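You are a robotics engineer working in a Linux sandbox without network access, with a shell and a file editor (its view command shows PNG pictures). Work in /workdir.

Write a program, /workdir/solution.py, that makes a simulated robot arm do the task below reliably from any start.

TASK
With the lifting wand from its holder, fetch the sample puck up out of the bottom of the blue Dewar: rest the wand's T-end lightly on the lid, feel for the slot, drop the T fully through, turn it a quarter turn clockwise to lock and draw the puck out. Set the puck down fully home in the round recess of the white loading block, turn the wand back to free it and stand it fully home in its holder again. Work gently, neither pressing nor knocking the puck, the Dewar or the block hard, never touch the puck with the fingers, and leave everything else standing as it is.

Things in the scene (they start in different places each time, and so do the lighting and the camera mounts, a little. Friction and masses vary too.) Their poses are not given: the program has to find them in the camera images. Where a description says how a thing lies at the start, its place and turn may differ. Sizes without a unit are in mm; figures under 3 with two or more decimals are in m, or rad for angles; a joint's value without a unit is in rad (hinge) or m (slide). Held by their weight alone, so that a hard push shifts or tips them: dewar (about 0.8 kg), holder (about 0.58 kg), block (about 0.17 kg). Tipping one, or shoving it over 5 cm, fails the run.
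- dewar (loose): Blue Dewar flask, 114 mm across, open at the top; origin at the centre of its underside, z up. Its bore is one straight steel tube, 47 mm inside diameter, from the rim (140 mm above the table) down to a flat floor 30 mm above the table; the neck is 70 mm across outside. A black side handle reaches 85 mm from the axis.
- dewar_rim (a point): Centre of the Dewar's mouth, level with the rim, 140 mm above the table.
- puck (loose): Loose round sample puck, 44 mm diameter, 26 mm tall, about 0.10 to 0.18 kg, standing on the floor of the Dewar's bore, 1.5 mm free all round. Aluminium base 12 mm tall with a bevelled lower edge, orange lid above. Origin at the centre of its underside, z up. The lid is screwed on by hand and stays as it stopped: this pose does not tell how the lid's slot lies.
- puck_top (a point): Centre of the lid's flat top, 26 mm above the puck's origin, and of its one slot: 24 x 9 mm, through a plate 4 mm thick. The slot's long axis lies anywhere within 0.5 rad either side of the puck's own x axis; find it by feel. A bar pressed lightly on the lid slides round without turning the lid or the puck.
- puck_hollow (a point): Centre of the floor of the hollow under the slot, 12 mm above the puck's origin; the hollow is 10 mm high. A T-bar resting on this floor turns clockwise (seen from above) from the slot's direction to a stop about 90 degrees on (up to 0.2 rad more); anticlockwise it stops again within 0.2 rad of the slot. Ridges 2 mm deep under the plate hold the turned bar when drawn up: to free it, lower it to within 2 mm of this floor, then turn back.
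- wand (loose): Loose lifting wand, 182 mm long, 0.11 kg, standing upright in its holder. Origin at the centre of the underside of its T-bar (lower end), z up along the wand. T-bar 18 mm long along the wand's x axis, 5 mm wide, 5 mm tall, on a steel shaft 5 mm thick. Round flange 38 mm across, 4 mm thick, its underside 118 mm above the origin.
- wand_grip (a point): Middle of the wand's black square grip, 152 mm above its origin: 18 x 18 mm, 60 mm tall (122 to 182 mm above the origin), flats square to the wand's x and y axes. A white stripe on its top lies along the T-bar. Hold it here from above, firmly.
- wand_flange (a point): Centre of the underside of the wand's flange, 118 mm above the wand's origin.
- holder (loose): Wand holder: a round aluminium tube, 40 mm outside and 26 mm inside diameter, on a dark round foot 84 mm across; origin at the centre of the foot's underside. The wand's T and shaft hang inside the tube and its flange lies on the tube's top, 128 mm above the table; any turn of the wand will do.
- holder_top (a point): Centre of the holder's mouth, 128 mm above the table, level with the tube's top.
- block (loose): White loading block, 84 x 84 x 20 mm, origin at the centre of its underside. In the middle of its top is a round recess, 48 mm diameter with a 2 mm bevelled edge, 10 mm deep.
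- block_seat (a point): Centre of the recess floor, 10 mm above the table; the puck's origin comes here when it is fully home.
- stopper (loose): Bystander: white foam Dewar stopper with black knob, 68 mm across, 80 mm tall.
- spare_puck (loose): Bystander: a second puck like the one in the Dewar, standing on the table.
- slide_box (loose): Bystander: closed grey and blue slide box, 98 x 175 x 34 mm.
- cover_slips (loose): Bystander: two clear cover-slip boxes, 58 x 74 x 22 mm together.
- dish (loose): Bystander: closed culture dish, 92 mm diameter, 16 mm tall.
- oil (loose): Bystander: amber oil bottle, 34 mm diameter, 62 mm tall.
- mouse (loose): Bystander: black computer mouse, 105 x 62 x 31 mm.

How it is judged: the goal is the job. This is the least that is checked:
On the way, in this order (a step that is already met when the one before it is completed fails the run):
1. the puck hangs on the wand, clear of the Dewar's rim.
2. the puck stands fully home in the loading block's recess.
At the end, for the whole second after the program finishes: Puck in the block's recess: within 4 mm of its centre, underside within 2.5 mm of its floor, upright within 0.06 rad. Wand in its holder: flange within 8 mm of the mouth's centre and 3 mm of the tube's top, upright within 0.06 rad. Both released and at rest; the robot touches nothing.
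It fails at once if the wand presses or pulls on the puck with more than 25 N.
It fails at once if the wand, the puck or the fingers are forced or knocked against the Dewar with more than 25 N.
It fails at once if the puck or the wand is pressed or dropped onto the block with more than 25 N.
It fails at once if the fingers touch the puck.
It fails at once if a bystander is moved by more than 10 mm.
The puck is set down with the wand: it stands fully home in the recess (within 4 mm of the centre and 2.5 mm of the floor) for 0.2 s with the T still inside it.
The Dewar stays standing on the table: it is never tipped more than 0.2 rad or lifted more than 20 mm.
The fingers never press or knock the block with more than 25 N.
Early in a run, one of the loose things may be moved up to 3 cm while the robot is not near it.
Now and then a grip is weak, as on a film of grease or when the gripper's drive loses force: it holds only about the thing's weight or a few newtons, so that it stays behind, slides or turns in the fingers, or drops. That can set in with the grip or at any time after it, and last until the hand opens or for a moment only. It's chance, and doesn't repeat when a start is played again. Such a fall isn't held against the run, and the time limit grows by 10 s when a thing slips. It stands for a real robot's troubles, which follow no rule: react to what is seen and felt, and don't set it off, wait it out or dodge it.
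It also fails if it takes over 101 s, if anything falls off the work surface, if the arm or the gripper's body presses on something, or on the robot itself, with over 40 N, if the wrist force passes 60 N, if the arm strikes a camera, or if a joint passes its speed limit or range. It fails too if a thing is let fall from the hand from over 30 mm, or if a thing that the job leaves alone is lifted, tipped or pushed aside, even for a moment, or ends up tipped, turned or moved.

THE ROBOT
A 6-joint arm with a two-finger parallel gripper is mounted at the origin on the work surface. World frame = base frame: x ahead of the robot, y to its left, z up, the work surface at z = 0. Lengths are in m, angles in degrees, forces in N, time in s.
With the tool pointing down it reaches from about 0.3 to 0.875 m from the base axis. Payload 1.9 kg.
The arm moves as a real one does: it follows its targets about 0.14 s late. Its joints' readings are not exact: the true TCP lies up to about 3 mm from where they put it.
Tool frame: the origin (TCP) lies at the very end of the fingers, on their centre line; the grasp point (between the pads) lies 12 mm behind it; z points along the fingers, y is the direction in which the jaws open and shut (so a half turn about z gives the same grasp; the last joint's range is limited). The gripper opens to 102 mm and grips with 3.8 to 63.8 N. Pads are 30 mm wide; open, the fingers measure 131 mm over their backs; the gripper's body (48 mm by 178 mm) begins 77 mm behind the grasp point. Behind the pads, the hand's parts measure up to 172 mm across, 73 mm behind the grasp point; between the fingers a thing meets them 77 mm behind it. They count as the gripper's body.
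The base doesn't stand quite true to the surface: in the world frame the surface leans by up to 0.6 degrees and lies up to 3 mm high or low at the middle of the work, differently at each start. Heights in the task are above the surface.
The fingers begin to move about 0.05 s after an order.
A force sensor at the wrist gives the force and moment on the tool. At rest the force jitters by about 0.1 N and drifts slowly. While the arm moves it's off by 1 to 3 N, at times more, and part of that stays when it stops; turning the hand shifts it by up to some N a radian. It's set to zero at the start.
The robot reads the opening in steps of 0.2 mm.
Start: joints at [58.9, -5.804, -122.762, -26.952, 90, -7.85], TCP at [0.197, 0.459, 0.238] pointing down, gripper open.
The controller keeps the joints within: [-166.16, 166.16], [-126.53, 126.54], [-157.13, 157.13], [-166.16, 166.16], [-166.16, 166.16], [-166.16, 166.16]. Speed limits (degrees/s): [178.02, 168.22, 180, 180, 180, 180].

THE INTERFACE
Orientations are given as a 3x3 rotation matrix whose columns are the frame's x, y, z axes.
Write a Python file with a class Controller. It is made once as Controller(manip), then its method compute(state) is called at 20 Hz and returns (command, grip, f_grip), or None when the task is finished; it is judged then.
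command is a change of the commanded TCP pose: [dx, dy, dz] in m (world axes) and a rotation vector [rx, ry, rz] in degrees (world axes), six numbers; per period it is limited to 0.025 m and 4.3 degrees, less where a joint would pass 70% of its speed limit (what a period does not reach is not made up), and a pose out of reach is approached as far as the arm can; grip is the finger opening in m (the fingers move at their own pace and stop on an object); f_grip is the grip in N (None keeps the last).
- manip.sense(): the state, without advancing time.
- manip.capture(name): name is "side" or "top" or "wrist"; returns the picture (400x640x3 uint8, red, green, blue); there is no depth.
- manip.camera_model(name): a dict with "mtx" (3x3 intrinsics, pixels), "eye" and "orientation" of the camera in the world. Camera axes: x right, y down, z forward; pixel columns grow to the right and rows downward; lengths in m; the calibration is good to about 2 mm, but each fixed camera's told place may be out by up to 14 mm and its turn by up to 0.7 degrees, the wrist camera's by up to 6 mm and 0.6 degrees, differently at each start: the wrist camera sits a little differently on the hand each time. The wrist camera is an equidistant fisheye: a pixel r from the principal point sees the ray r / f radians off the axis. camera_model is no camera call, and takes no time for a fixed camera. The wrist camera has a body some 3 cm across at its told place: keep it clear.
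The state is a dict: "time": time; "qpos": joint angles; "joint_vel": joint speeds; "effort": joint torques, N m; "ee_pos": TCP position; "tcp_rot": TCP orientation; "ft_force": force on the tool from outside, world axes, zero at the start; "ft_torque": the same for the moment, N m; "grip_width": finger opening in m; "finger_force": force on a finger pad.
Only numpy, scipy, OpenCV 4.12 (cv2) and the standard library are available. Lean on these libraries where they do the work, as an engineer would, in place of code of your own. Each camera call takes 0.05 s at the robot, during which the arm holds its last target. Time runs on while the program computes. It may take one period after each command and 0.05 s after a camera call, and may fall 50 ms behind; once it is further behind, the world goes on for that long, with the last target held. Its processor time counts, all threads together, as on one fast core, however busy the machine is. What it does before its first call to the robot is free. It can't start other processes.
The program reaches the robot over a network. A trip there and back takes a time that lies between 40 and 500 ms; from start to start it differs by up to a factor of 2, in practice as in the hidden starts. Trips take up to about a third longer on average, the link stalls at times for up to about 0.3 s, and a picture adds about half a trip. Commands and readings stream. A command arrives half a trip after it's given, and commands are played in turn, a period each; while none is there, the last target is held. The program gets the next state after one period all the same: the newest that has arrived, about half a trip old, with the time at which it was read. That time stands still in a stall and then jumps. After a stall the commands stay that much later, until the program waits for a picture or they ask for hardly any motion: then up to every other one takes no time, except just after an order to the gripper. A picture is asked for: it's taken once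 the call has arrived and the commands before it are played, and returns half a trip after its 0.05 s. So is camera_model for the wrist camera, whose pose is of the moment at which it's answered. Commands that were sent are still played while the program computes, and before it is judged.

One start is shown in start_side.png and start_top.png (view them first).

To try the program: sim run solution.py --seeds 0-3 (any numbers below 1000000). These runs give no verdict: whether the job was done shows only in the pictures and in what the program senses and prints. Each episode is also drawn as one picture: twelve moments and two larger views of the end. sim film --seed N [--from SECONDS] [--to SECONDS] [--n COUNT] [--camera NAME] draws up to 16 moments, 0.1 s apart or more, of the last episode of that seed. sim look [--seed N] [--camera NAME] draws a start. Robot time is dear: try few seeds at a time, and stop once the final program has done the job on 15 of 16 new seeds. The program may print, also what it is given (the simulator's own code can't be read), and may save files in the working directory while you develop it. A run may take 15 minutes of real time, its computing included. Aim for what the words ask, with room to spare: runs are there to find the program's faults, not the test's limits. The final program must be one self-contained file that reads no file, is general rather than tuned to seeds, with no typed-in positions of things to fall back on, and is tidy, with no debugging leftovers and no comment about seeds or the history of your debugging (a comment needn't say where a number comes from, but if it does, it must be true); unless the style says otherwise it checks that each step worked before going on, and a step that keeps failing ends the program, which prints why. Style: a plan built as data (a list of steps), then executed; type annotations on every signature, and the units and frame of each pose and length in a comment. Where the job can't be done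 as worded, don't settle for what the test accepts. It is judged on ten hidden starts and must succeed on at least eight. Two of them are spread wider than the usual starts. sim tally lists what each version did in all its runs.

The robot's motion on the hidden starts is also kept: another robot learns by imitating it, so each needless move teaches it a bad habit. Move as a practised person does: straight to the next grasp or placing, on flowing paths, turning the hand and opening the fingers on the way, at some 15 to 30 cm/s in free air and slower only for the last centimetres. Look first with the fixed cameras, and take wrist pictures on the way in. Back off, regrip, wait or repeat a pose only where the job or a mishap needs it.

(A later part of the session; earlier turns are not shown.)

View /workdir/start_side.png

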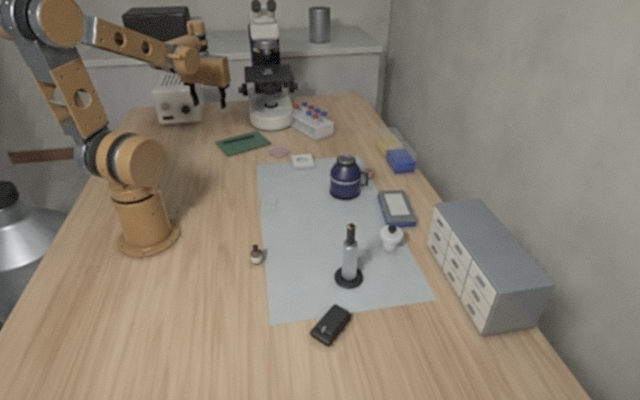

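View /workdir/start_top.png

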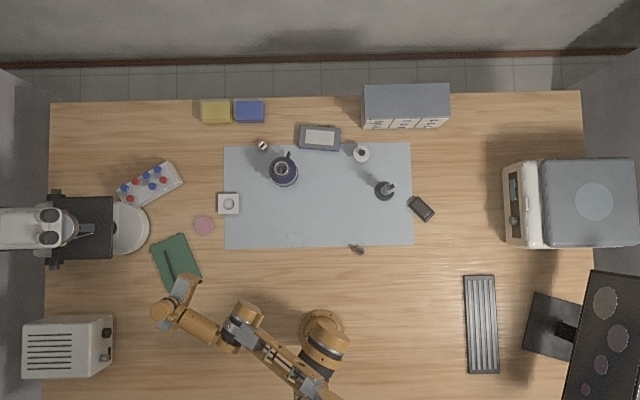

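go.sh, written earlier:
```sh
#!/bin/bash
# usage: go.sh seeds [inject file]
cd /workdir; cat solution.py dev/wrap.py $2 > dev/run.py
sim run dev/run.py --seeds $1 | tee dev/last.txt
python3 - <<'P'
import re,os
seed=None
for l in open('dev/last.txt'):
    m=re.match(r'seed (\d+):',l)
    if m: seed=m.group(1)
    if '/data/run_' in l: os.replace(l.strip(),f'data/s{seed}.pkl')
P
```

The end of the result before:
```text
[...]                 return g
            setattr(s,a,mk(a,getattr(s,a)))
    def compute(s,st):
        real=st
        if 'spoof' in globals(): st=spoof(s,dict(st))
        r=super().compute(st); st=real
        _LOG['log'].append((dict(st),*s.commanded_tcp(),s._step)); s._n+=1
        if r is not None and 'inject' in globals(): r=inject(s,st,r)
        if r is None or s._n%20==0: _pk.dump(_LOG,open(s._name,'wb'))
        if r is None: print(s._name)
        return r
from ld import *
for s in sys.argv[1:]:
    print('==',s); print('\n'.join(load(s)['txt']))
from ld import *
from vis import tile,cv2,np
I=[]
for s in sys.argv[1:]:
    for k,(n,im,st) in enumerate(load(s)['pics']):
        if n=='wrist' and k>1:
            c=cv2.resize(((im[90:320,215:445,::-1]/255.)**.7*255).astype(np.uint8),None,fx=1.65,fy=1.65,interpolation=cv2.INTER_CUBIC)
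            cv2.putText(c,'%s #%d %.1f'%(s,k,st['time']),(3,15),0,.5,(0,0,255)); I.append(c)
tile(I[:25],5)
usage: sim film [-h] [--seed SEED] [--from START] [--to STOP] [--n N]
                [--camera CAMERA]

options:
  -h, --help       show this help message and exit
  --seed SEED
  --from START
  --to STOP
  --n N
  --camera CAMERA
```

```bash
cd /workdir && sim film --seed 201 --from 4 --to 16 --n 12 --camera wrist; cp pics/$(ls -t pics | head -1) dev/f201.png; dev/go.sh 201-202; python3 dev/txt.py 201 202; python3 dev/pics.py 201 202
```

View /workdir/dev/m.png

```text
picture: /workdir/pics/part_0_201.png
seed 201: ran (75.8 s, 0.28 s of it while the program computed)
  peaks (forces smoothed over 0.04 s; joint_speed as a share of its limit): {'wrist_N': 6.47, 'joint_speed': 0.41}
  printed:
    10.1 s: the wand has slipped in the fingers
    29.8 s, feel for the slot: the slot is not felt
    52.8 s, feel for the slot: the slot is not felt
    74.4 s, feel for the slot: the slot is not felt
    Stopping: could not feel for the slot, because the slot is not felt.
    /workdir/data/run_1799216400129049_-1586299.pkl
seed 202: ran (41.94 s, 0.43 s of it while the program computed)
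  peaks (forces smoothed over 0.04 s; joint_speed as a share of its limit): {'wrist_N': 9.94, 'joint_speed': 0.4}
  printed:
    31.0 s: the wand has slipped in the fingers
    Done at 40.5 s.
    /workdir/data/run_1799216400137605_-1569430.pkl
seed 201 drawn, picture: /workdir/pics/film_34_201.png
seed 202 drawn, picture: /workdir/pics/film_34_202.png
2 run
== 201
0.0 survey () pose [197.  458.7  97.7  66.7   0. ]
     calibrate_mount (array([ 0.2,  0.1, -2. ]), 0.92) (8ms)
     survey_table {'dewar': array([676., 248.]), 'block': array([576., -40.]), 'holder': array([ 520., -332.])} (263ms)
0.0 take_wand ('holder', 0.01) pose [197.  458.7  97.7  66.7   0. ]
     find_foot [ 524. -338.    6.] 0.0 s=0.98 (0ms)
     find_grip_top [ 522.7 -340.4  192. ] 82.7 s=0.73 (28ms)
6.3 carry ('holder', 'dewar') pose [ 522.7 -340.4   10.   -97.3    0. ]
9.7 sight_dewar () pose [626.6 218.7 180.   25.    0. ]
     find_hold 12.5 -0.5 0.0 fit 0.11 (8ms)
     find_bar_end None (0ms)
     find_rim [673.6 238.7 140. ] 0.0 s=0.98 (8ms)
     find_slot [673.7 239.3  56. ] 153.9 s=0.90 (24ms)
10.1 rest_on_lid () pose [625.3 218.1 167.5  25.    0. ]
     creep -> True tip [674.1 239.8  48.3] load 2.7
     find_hold 13.5 -0.5 0.0 fit 0.15 (0ms)
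     find_rim [673.6 238.  132.3] 0.0 s=0.92 (6ms)
15.4 feel_for_slot () pose [673.7 239.3  47.7  -1.1   0.5]
     creep -> True tip [673.7 238.3  48.3] load 2.3
     creep -> True tip [675.4 238.2  48.3] load 2.5
     creep -> True tip [677.4 237.3  48.3] load 5.0
     creep -> True tip [669.8 240.8  48.3] load 1.7
     creep -> True tip [670.2 240.2  48.3] load 2.8
     creep -> True tip [670.1 234.6  48.3] load 1.8
29.8 carry ('holder', 'dewar') pose [678.2 236.4  47.5 -26.1   0.5]
31.7 sight_dewar () pose [621.  214.2 180.   25.    0.5]
     find_hold 13.0 -0.5 0.0 fit 0.11 (0ms)
     find_bar_end None (0ms)
     find_rim [673.2 238.3 140. ] 0.0 s=0.97 (7ms)
     find_slot [673.3 238.9  56. ] 153.9 s=0.89 (24ms)
32.1 rest_on_lid () pose [621.  214.2 180.   25.    0.5]
     creep -> True tip [673.9 239.   48.3] load 3.3
     find_hold 13.5 -0.5 0.0 fit 0.16 (3ms)
     find_rim [673.2 237.9 132.2] 0.0 s=0.90 (4ms)
37.4 feel_for_slot () pose [673.3 238.9  47.8  -1.1   0.5]
     creep -> True tip [673.7 238.4  48.3] load 1.1
     creep -> True tip [674.6 238.6  48.2] load 6.0
     creep -> True tip [669.8 240.2  48.3] load 2.0
     creep -> True tip [672.5 234.9  48.1] load 5.0
     creep -> True tip [671.5 242.7  48.3] load 1.6
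     creep -> True tip [671.  232.8  48.3] load 1.8
52.8 carry ('holder', 'dewar') pose [677.8 236.3  47.3 -26.1   0.5]
54.7 sight_dewar () pose [620.6 213.8 180.   25.    0.5]
     find_hold 13.0 -0.5 0.0 fit 0.13 (0ms)
     find_bar_end None (0ms)
     find_rim [673.2 238.3 140. ] 0.0 s=0.97 (4ms)
     find_slot [673.2 238.9  56. ] 153.6 s=0.89 (28ms)
55.1 rest_on_lid () pose [620.6 213.8 180.   25.    0.5]
     creep -> True tip [674.1 239.5  48.2] load 5.5
     find_hold 13.8 -0.5 0.0 fit 0.16 (3ms)
     find_rim [673.2 237.5 132.2] 0.0 s=0.91 (5ms)
60.6 feel_for_slot () pose [673.2 238.9  47.2  -1.4   0.5]
     creep -> True tip [675.7 236.8  48.3] load 0.9
     creep -> True tip [675.  237.4  48.3] load 2.7
     creep -> True tip [669.7 240.   48.3] load 2.3
     creep -> True tip [675.8 233.3  48.2] load 4.6
     creep -> True tip [668.7 235.5  48.2] load 3.4
== 202
0.0 survey () pose [196.9 458.7  97.7  66.8   0. ]
     calibrate_mount (array([ 4.1,  2. , -2. ]), 0.92) (16ms)
     survey_table {'dewar': array([444., 256.]), 'block': array([596.,   0.]), 'holder': array([ 584., -268.])} (252ms)
0.0 take_wand ('holder', 0.01) pose [196.9 458.7  97.7  66.8   0. ]
     find_foot [ 570. -256.    6.] 0.0 s=0.90 (4ms)
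     find_grip_top [ 574.6 -259.6  192. ] 33.1 s=0.87 (20ms)
6.0 carry ('holder', 'dewar') pose [ 574.6 -259.6   10.    33.1    0. ]
9.4 sight_dewar () pose [380.2 241.1 180.   25.    0. ]
     find_hold 0.5 0.0 0.0 fit 0.22 (0ms)
     find_bar_end -0.0006000000000000076 (0ms)
     find_hold 0.0 -0.2 0.0 fit 0.22 (0ms)
     find_rim [435.8 258.5 140.5] 0.0 s=0.94 (8ms)
     find_slot [434.8 259.1  56.5] 170.8 s=0.87 (24ms)
9.8 rest_on_lid () pose [379.7 240.8 180.   25.    0. ]
     creep -> True tip [435.2 259.2  58. ] load 3.3
     find_hold 0.0 -0.2 0.0 fit 0.21 (0ms)
     find_rim [437.7 258.9 142. ] 0.0 s=0.91 (6ms)
12.8 feel_for_slot () pose [434.8 259.1  57.6  15.8   0.2]
     creep -> True tip [437.7 259.7  57.5] load 4.6
     creep -> False tip [435.6 259.1  56.2] load 0.1
15.3 drop_through () pose [436.7 259.5  55.1  -8.    0.2]
     creep -> True tip [437.4 259.8  44.4] load 3.9
     find_hold 0.3 -0.2 0.0 fit 0.20 (2ms)
17.3 lock () pose [436.7 259.5  43.8  -9.2   0.2]
19.2 carry ('dewar', 'block') pose [ 436.7  259.5   44.9 -111.2    0.2]
21.5 sight_block () pose [ 593.8   32.9  180.  -111.2    0.2]
     find_slot [594.   31.7 189.8] -13.1 s=0.97 (28ms)
     orange_share 0.0728862973760933 (4ms)
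     find_hold 1.0 -0.2 0.0 fit 0.23 (0ms)
     find_slot [594.   31.7 189.8] -13.1 s=0.97 (12ms)
     find_block [570.9  20.1  21.5] 12.8 s=0.72 (47ms)
21.9 seat_puck () pose [ 593.8   32.9  180.  -111.2    0.2]
     creep -> True tip [570.7  21.6  23.5] load 5.2
     find_hold 0.0 -0.2 0.0 fit 0.23 (0ms)
     find_slot [570.5  19.9  37.5] -13.2 s=0.97 (12ms)
25.9 unlock () pose [ 569.9   21.4   22.9 -111.2    0.2]
27.7 draw_free () pose [570.5  19.9  24.2 -13.2   0.2]
28.4 carry ('block', 'holder') pose [570.5  19.9  45.2 -13.2   0.2]
30.6 sight_holder () pose [ 526.2 -245.7  180.   -13.2    0.2]
     find_slot [ 524.6 -243.4  190.3] -13.1 s=0.46 (26ms)
     orange_share 0.0 (0ms)
     find_hold 0.0 -3.2 0.0 fit 0.14 (8ms)
     find_bar_end None (0ms)
     find_foot [ 572. -258.    6.] 0.0 s=0.98 (4ms)
     find_mouth [ 572.6 -259.   128.9] 0.0 s=1.00 (8ms)
31.0 enter_holder () pose [ 518.4 -243.9  180.2  -13.2    0.2]
     creep -> True tip [ 574.  -259.4  128. ] load 3.7
     creep -> True tip [ 574.5 -259.2  128.2] load 1.1
     creep -> True tip [ 575.3 -259.8  128.2] load 3.2
     creep -> False tip [ 570.6 -258.8  126.5] load 0.2
36.6 stand_wand () pose [ 570.6 -258.6  125.2  -13.2    3.2]
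     creep -> True tip [ 571.2 -258.7   11.7] load 5.1
39.3 let_go () pose [ 570.6 -258.6   11.1  -13.2    3.2]
     find_grip_top [ 573.7 -258.6  193.7] 166.6 s=0.81 (24ms)
```

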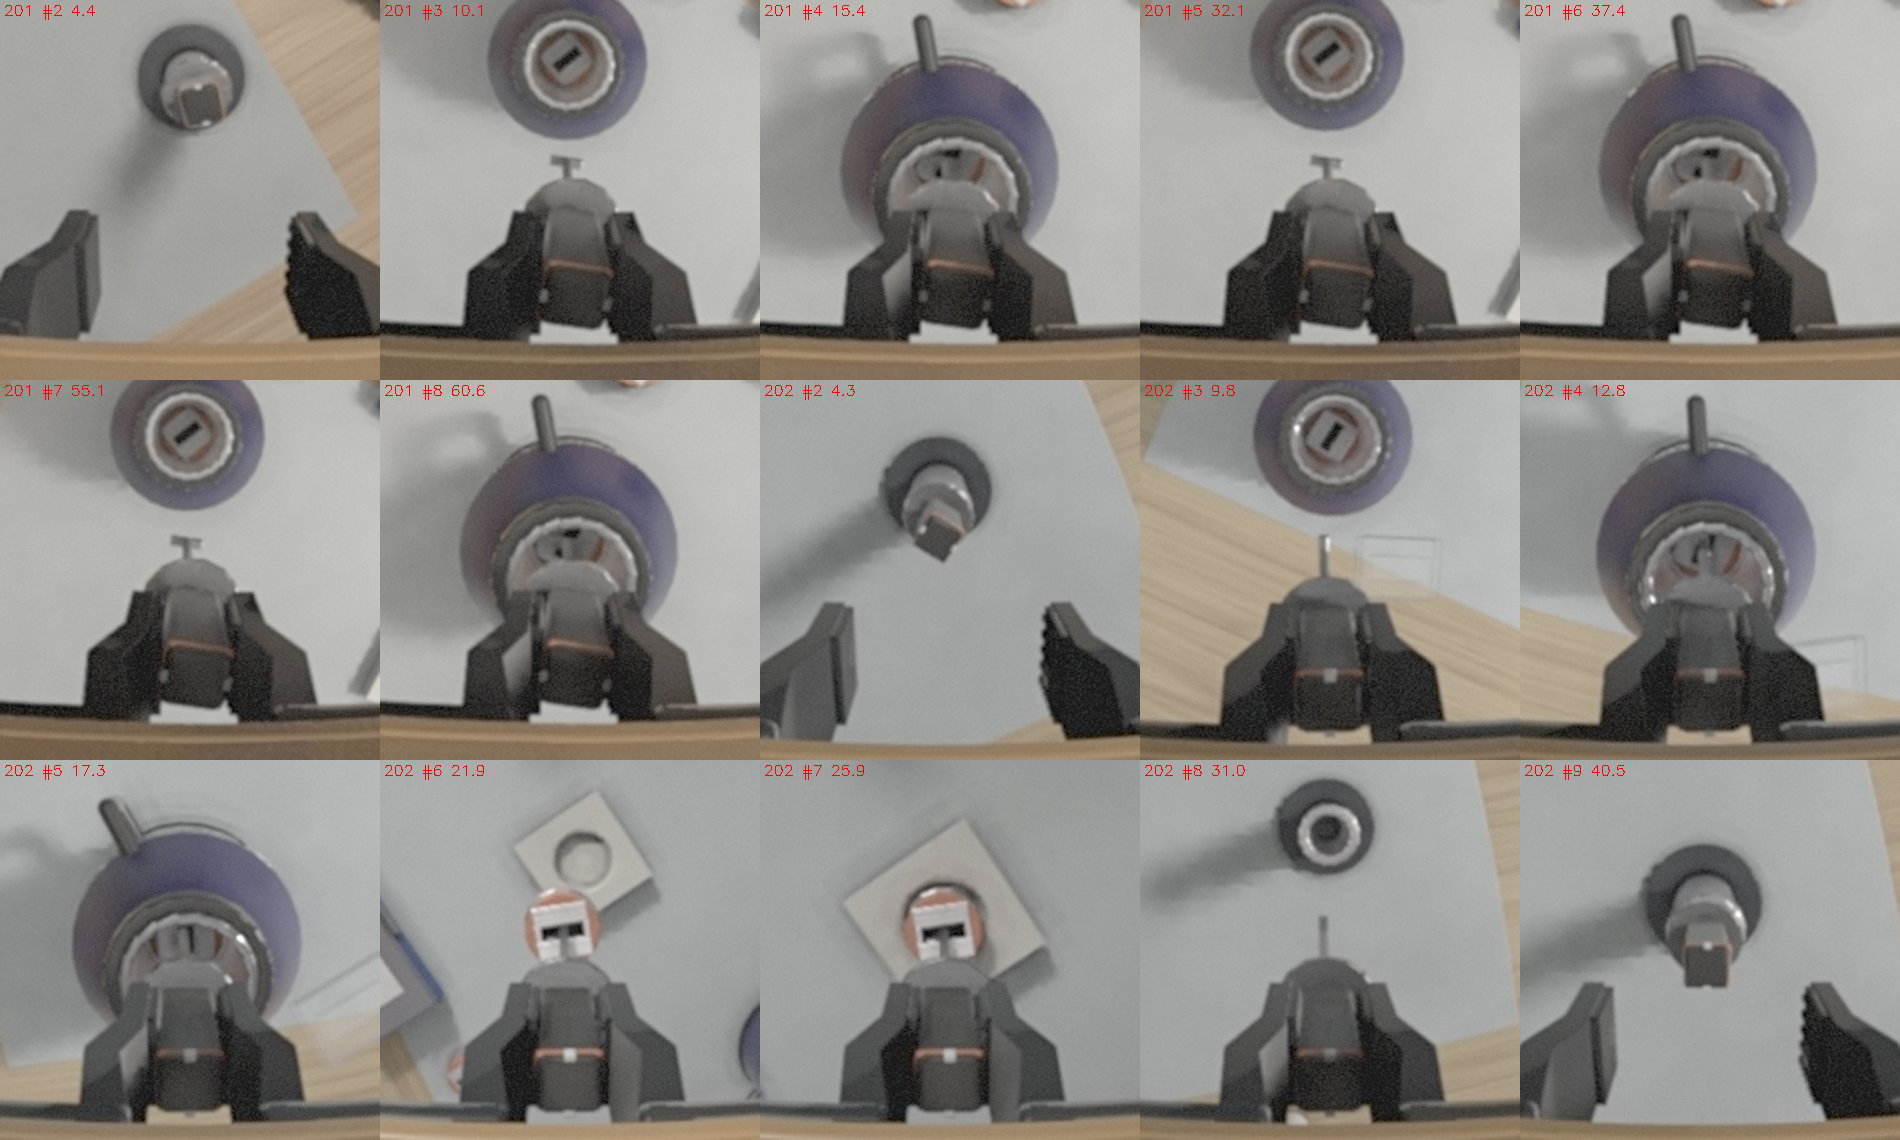

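```bash
cd /workdir && cat dev/t5.py dev/ld.py | head -40; cat > dev/u1.py <<'E'
from ld import *
import sys; sys.path.insert(0,'/workdir')
from solution import *
from vis import tile
I=[]
for s in '1 2 3 4 5 6 7 8 9 10 201 202'.split():
    d=load(s)
    for c in [c for c in d['calls'] if c[0]=='find_grip_top'][:2]:
        v=View.of(d['pics'][c[1]][1],c[4],c[2],c[3],True); r=find_grip_top(v,*c[5])
        G=grid(r.place,100,0.0002); px=v.project(G).astype(np.float32)
        im=cv2.remap(d['pics'][c[1]][1][...,::-1].copy(),px,None,cv2.INTER_CUBIC); im=((im/255.)**.6*255).astype(np.uint8)
        im=cv2.resize(im,None,fx=1.5,fy=1.5)
        for p in np.vstack([rectangle(ORIGIN,(.0172,.0172),r.angle)[0][::3],[heading(r.angle)*.014,heading(r.angle)*-.014]]): cv2.circle(im,(int((p[1]/.0002+100.5)*1.5),int((p[0]/.0002+100.5)*1.5)),1,(0,255,0),-1)
        cv2.putText(im,'%s %.2f'%(s,r.score),(2,14),0,.5,(0,0,255)); I.append(im)
tile(I,6)
E
cd dev && cd .. && PYTHONPATH=dev python3 dev/u1.py
```

View /workdir/dev/m.png

```text
from ld import *
from solution import *
from vis import tile
np.set_printoptions(precision=1,suppress=True,linewidth=200)
def views(s):
    d=load(s); c=[c for c in d['calls'] if c[0]=='calibrate_mount'][0]; e,R,_=c[6]
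    return [(k,View.of(im,c[4],e,R,True),st) for k,(n,im,st) in enumerate(d['pics']) if k>1]
def e3():
    P=pickle.load(open('data/e3.pkl','rb'))['pics']; _,im,cm,st,_,_=P[0]; A=st['tcp_rot']
    e,R,q=calibrate_mount(View.of(im,cm['mtx'],A.T@(cm['eye']-st['ee_pos']),A.T@cm['orientation'],True))
    return [(p[0],View.of(p[1],cm['mtx'],e,R,True),p[3]) for p in P[1:]]
if __name__=='__main__':
    I=[]
    for k,v,st in [views(1)[1],views(1)[2],views(2)[1],views(2)[2]]+e3()[1:2]+e3()[3:4]:
        # unwrap onto the plane of the tip
        P=grid(np.array([0,0,.14]),140,.00025); o=np.dstack([np.exp(v.sample(P,np.ascontiguousarray(v.colour[...,c])))-8 for c in (2,1,0)])[::-1]
        o=cv2.resize(((o/255).clip(0,1)**.6*255).astype(np.uint8),None,fx=2,fy=2); 
        cv2.rectangle(o,(281-20,281-72),(281+20,281+72),(0,255,0)); I.append(o)
    tile(I,3)
import sys,pickle; sys.path.insert(0,'/workdir')
import solution; sys.modules['program']=solution
def load(s): return pickle.load(open(f'/workdir/data/s{s}.pkl' if str(s).isdigit() else s,'rb'))
Traceback (most recent call last):
  File "/workdir/dev/u1.py", line 1, in <module>
    from ld import *
  File "/workdir/dev/ld.py", line 2, in <module>
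    import solution; sys.modules['program']=solution
    ^^^^^^^^^^^^^^^
  File "/workdir/solution.py", line 13, in <module>
    import cv2
ModuleNotFoundError: No module named 'cv2'
```

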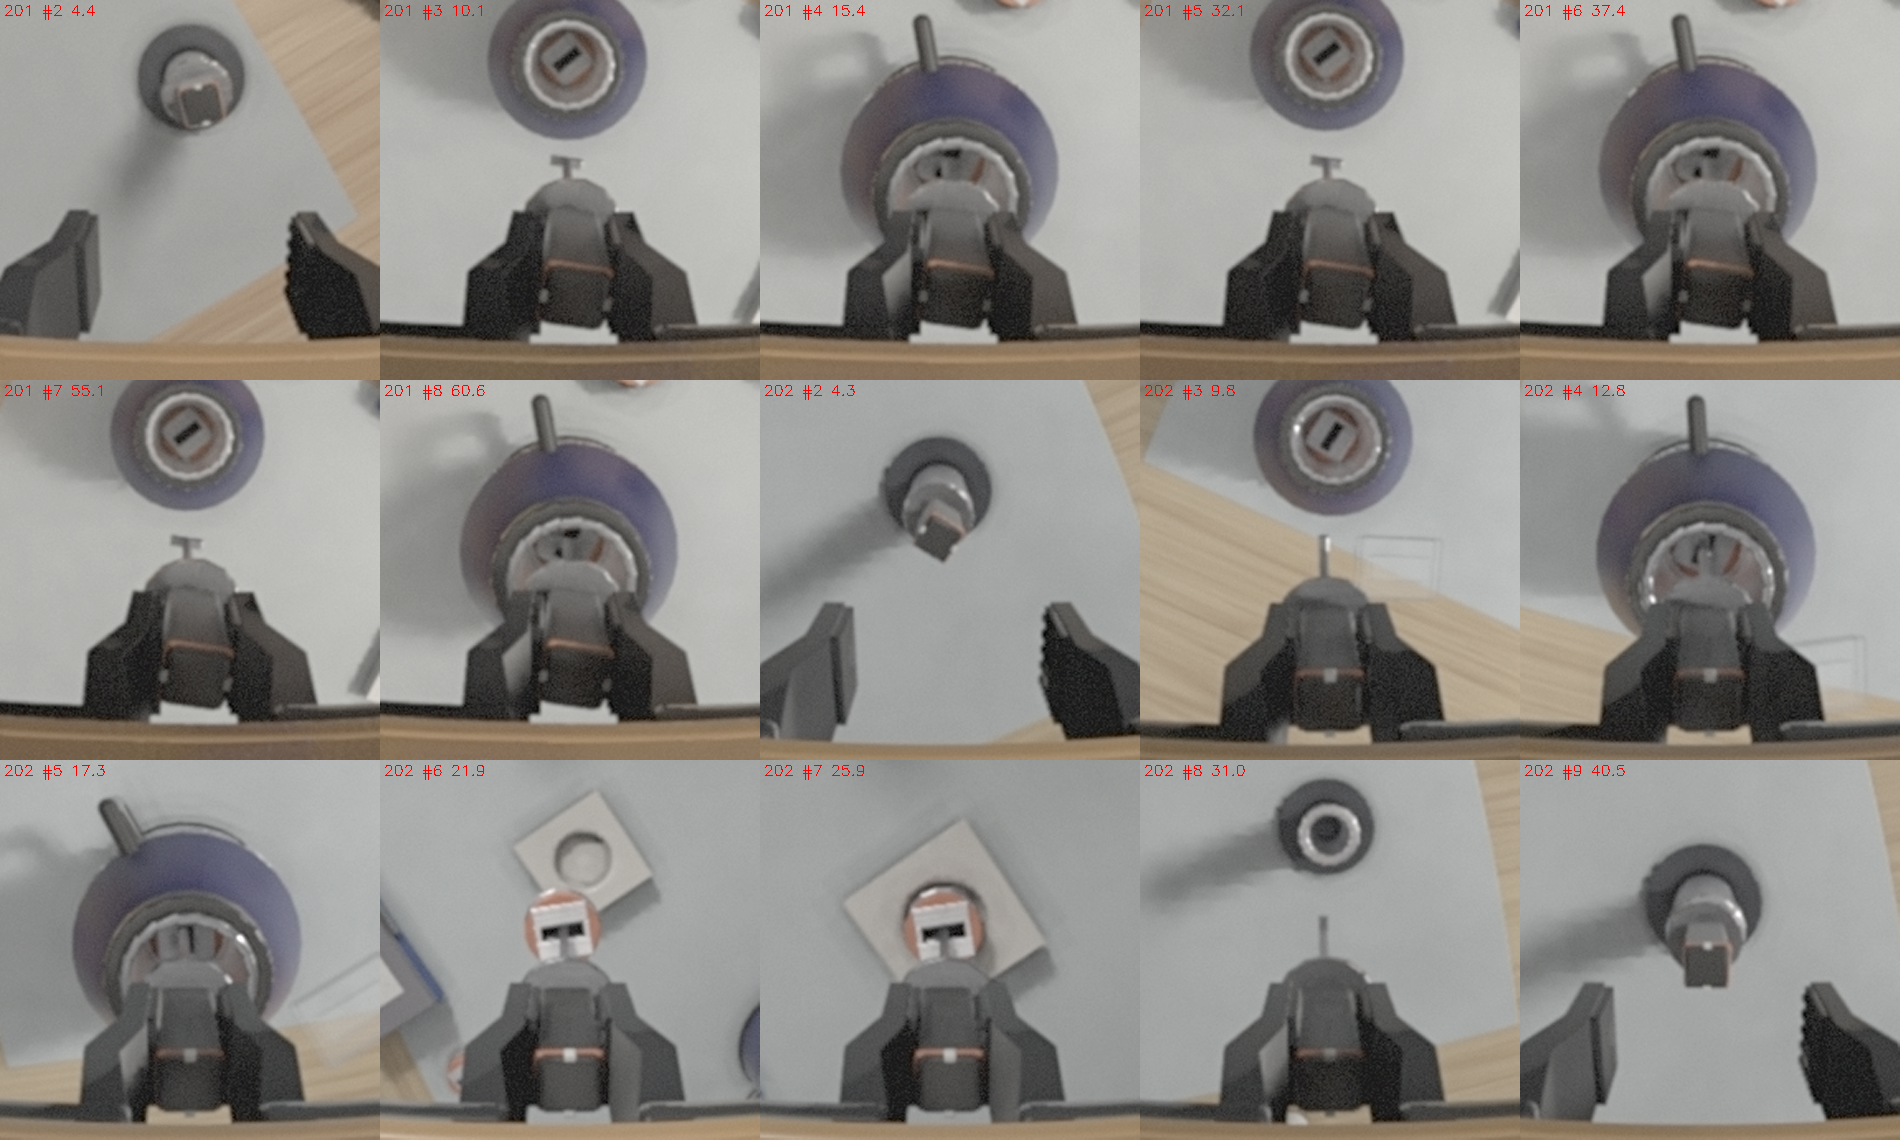

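```bash
cd /workdir && python3 dev/u1.py
```

View /workdir/dev/m.png

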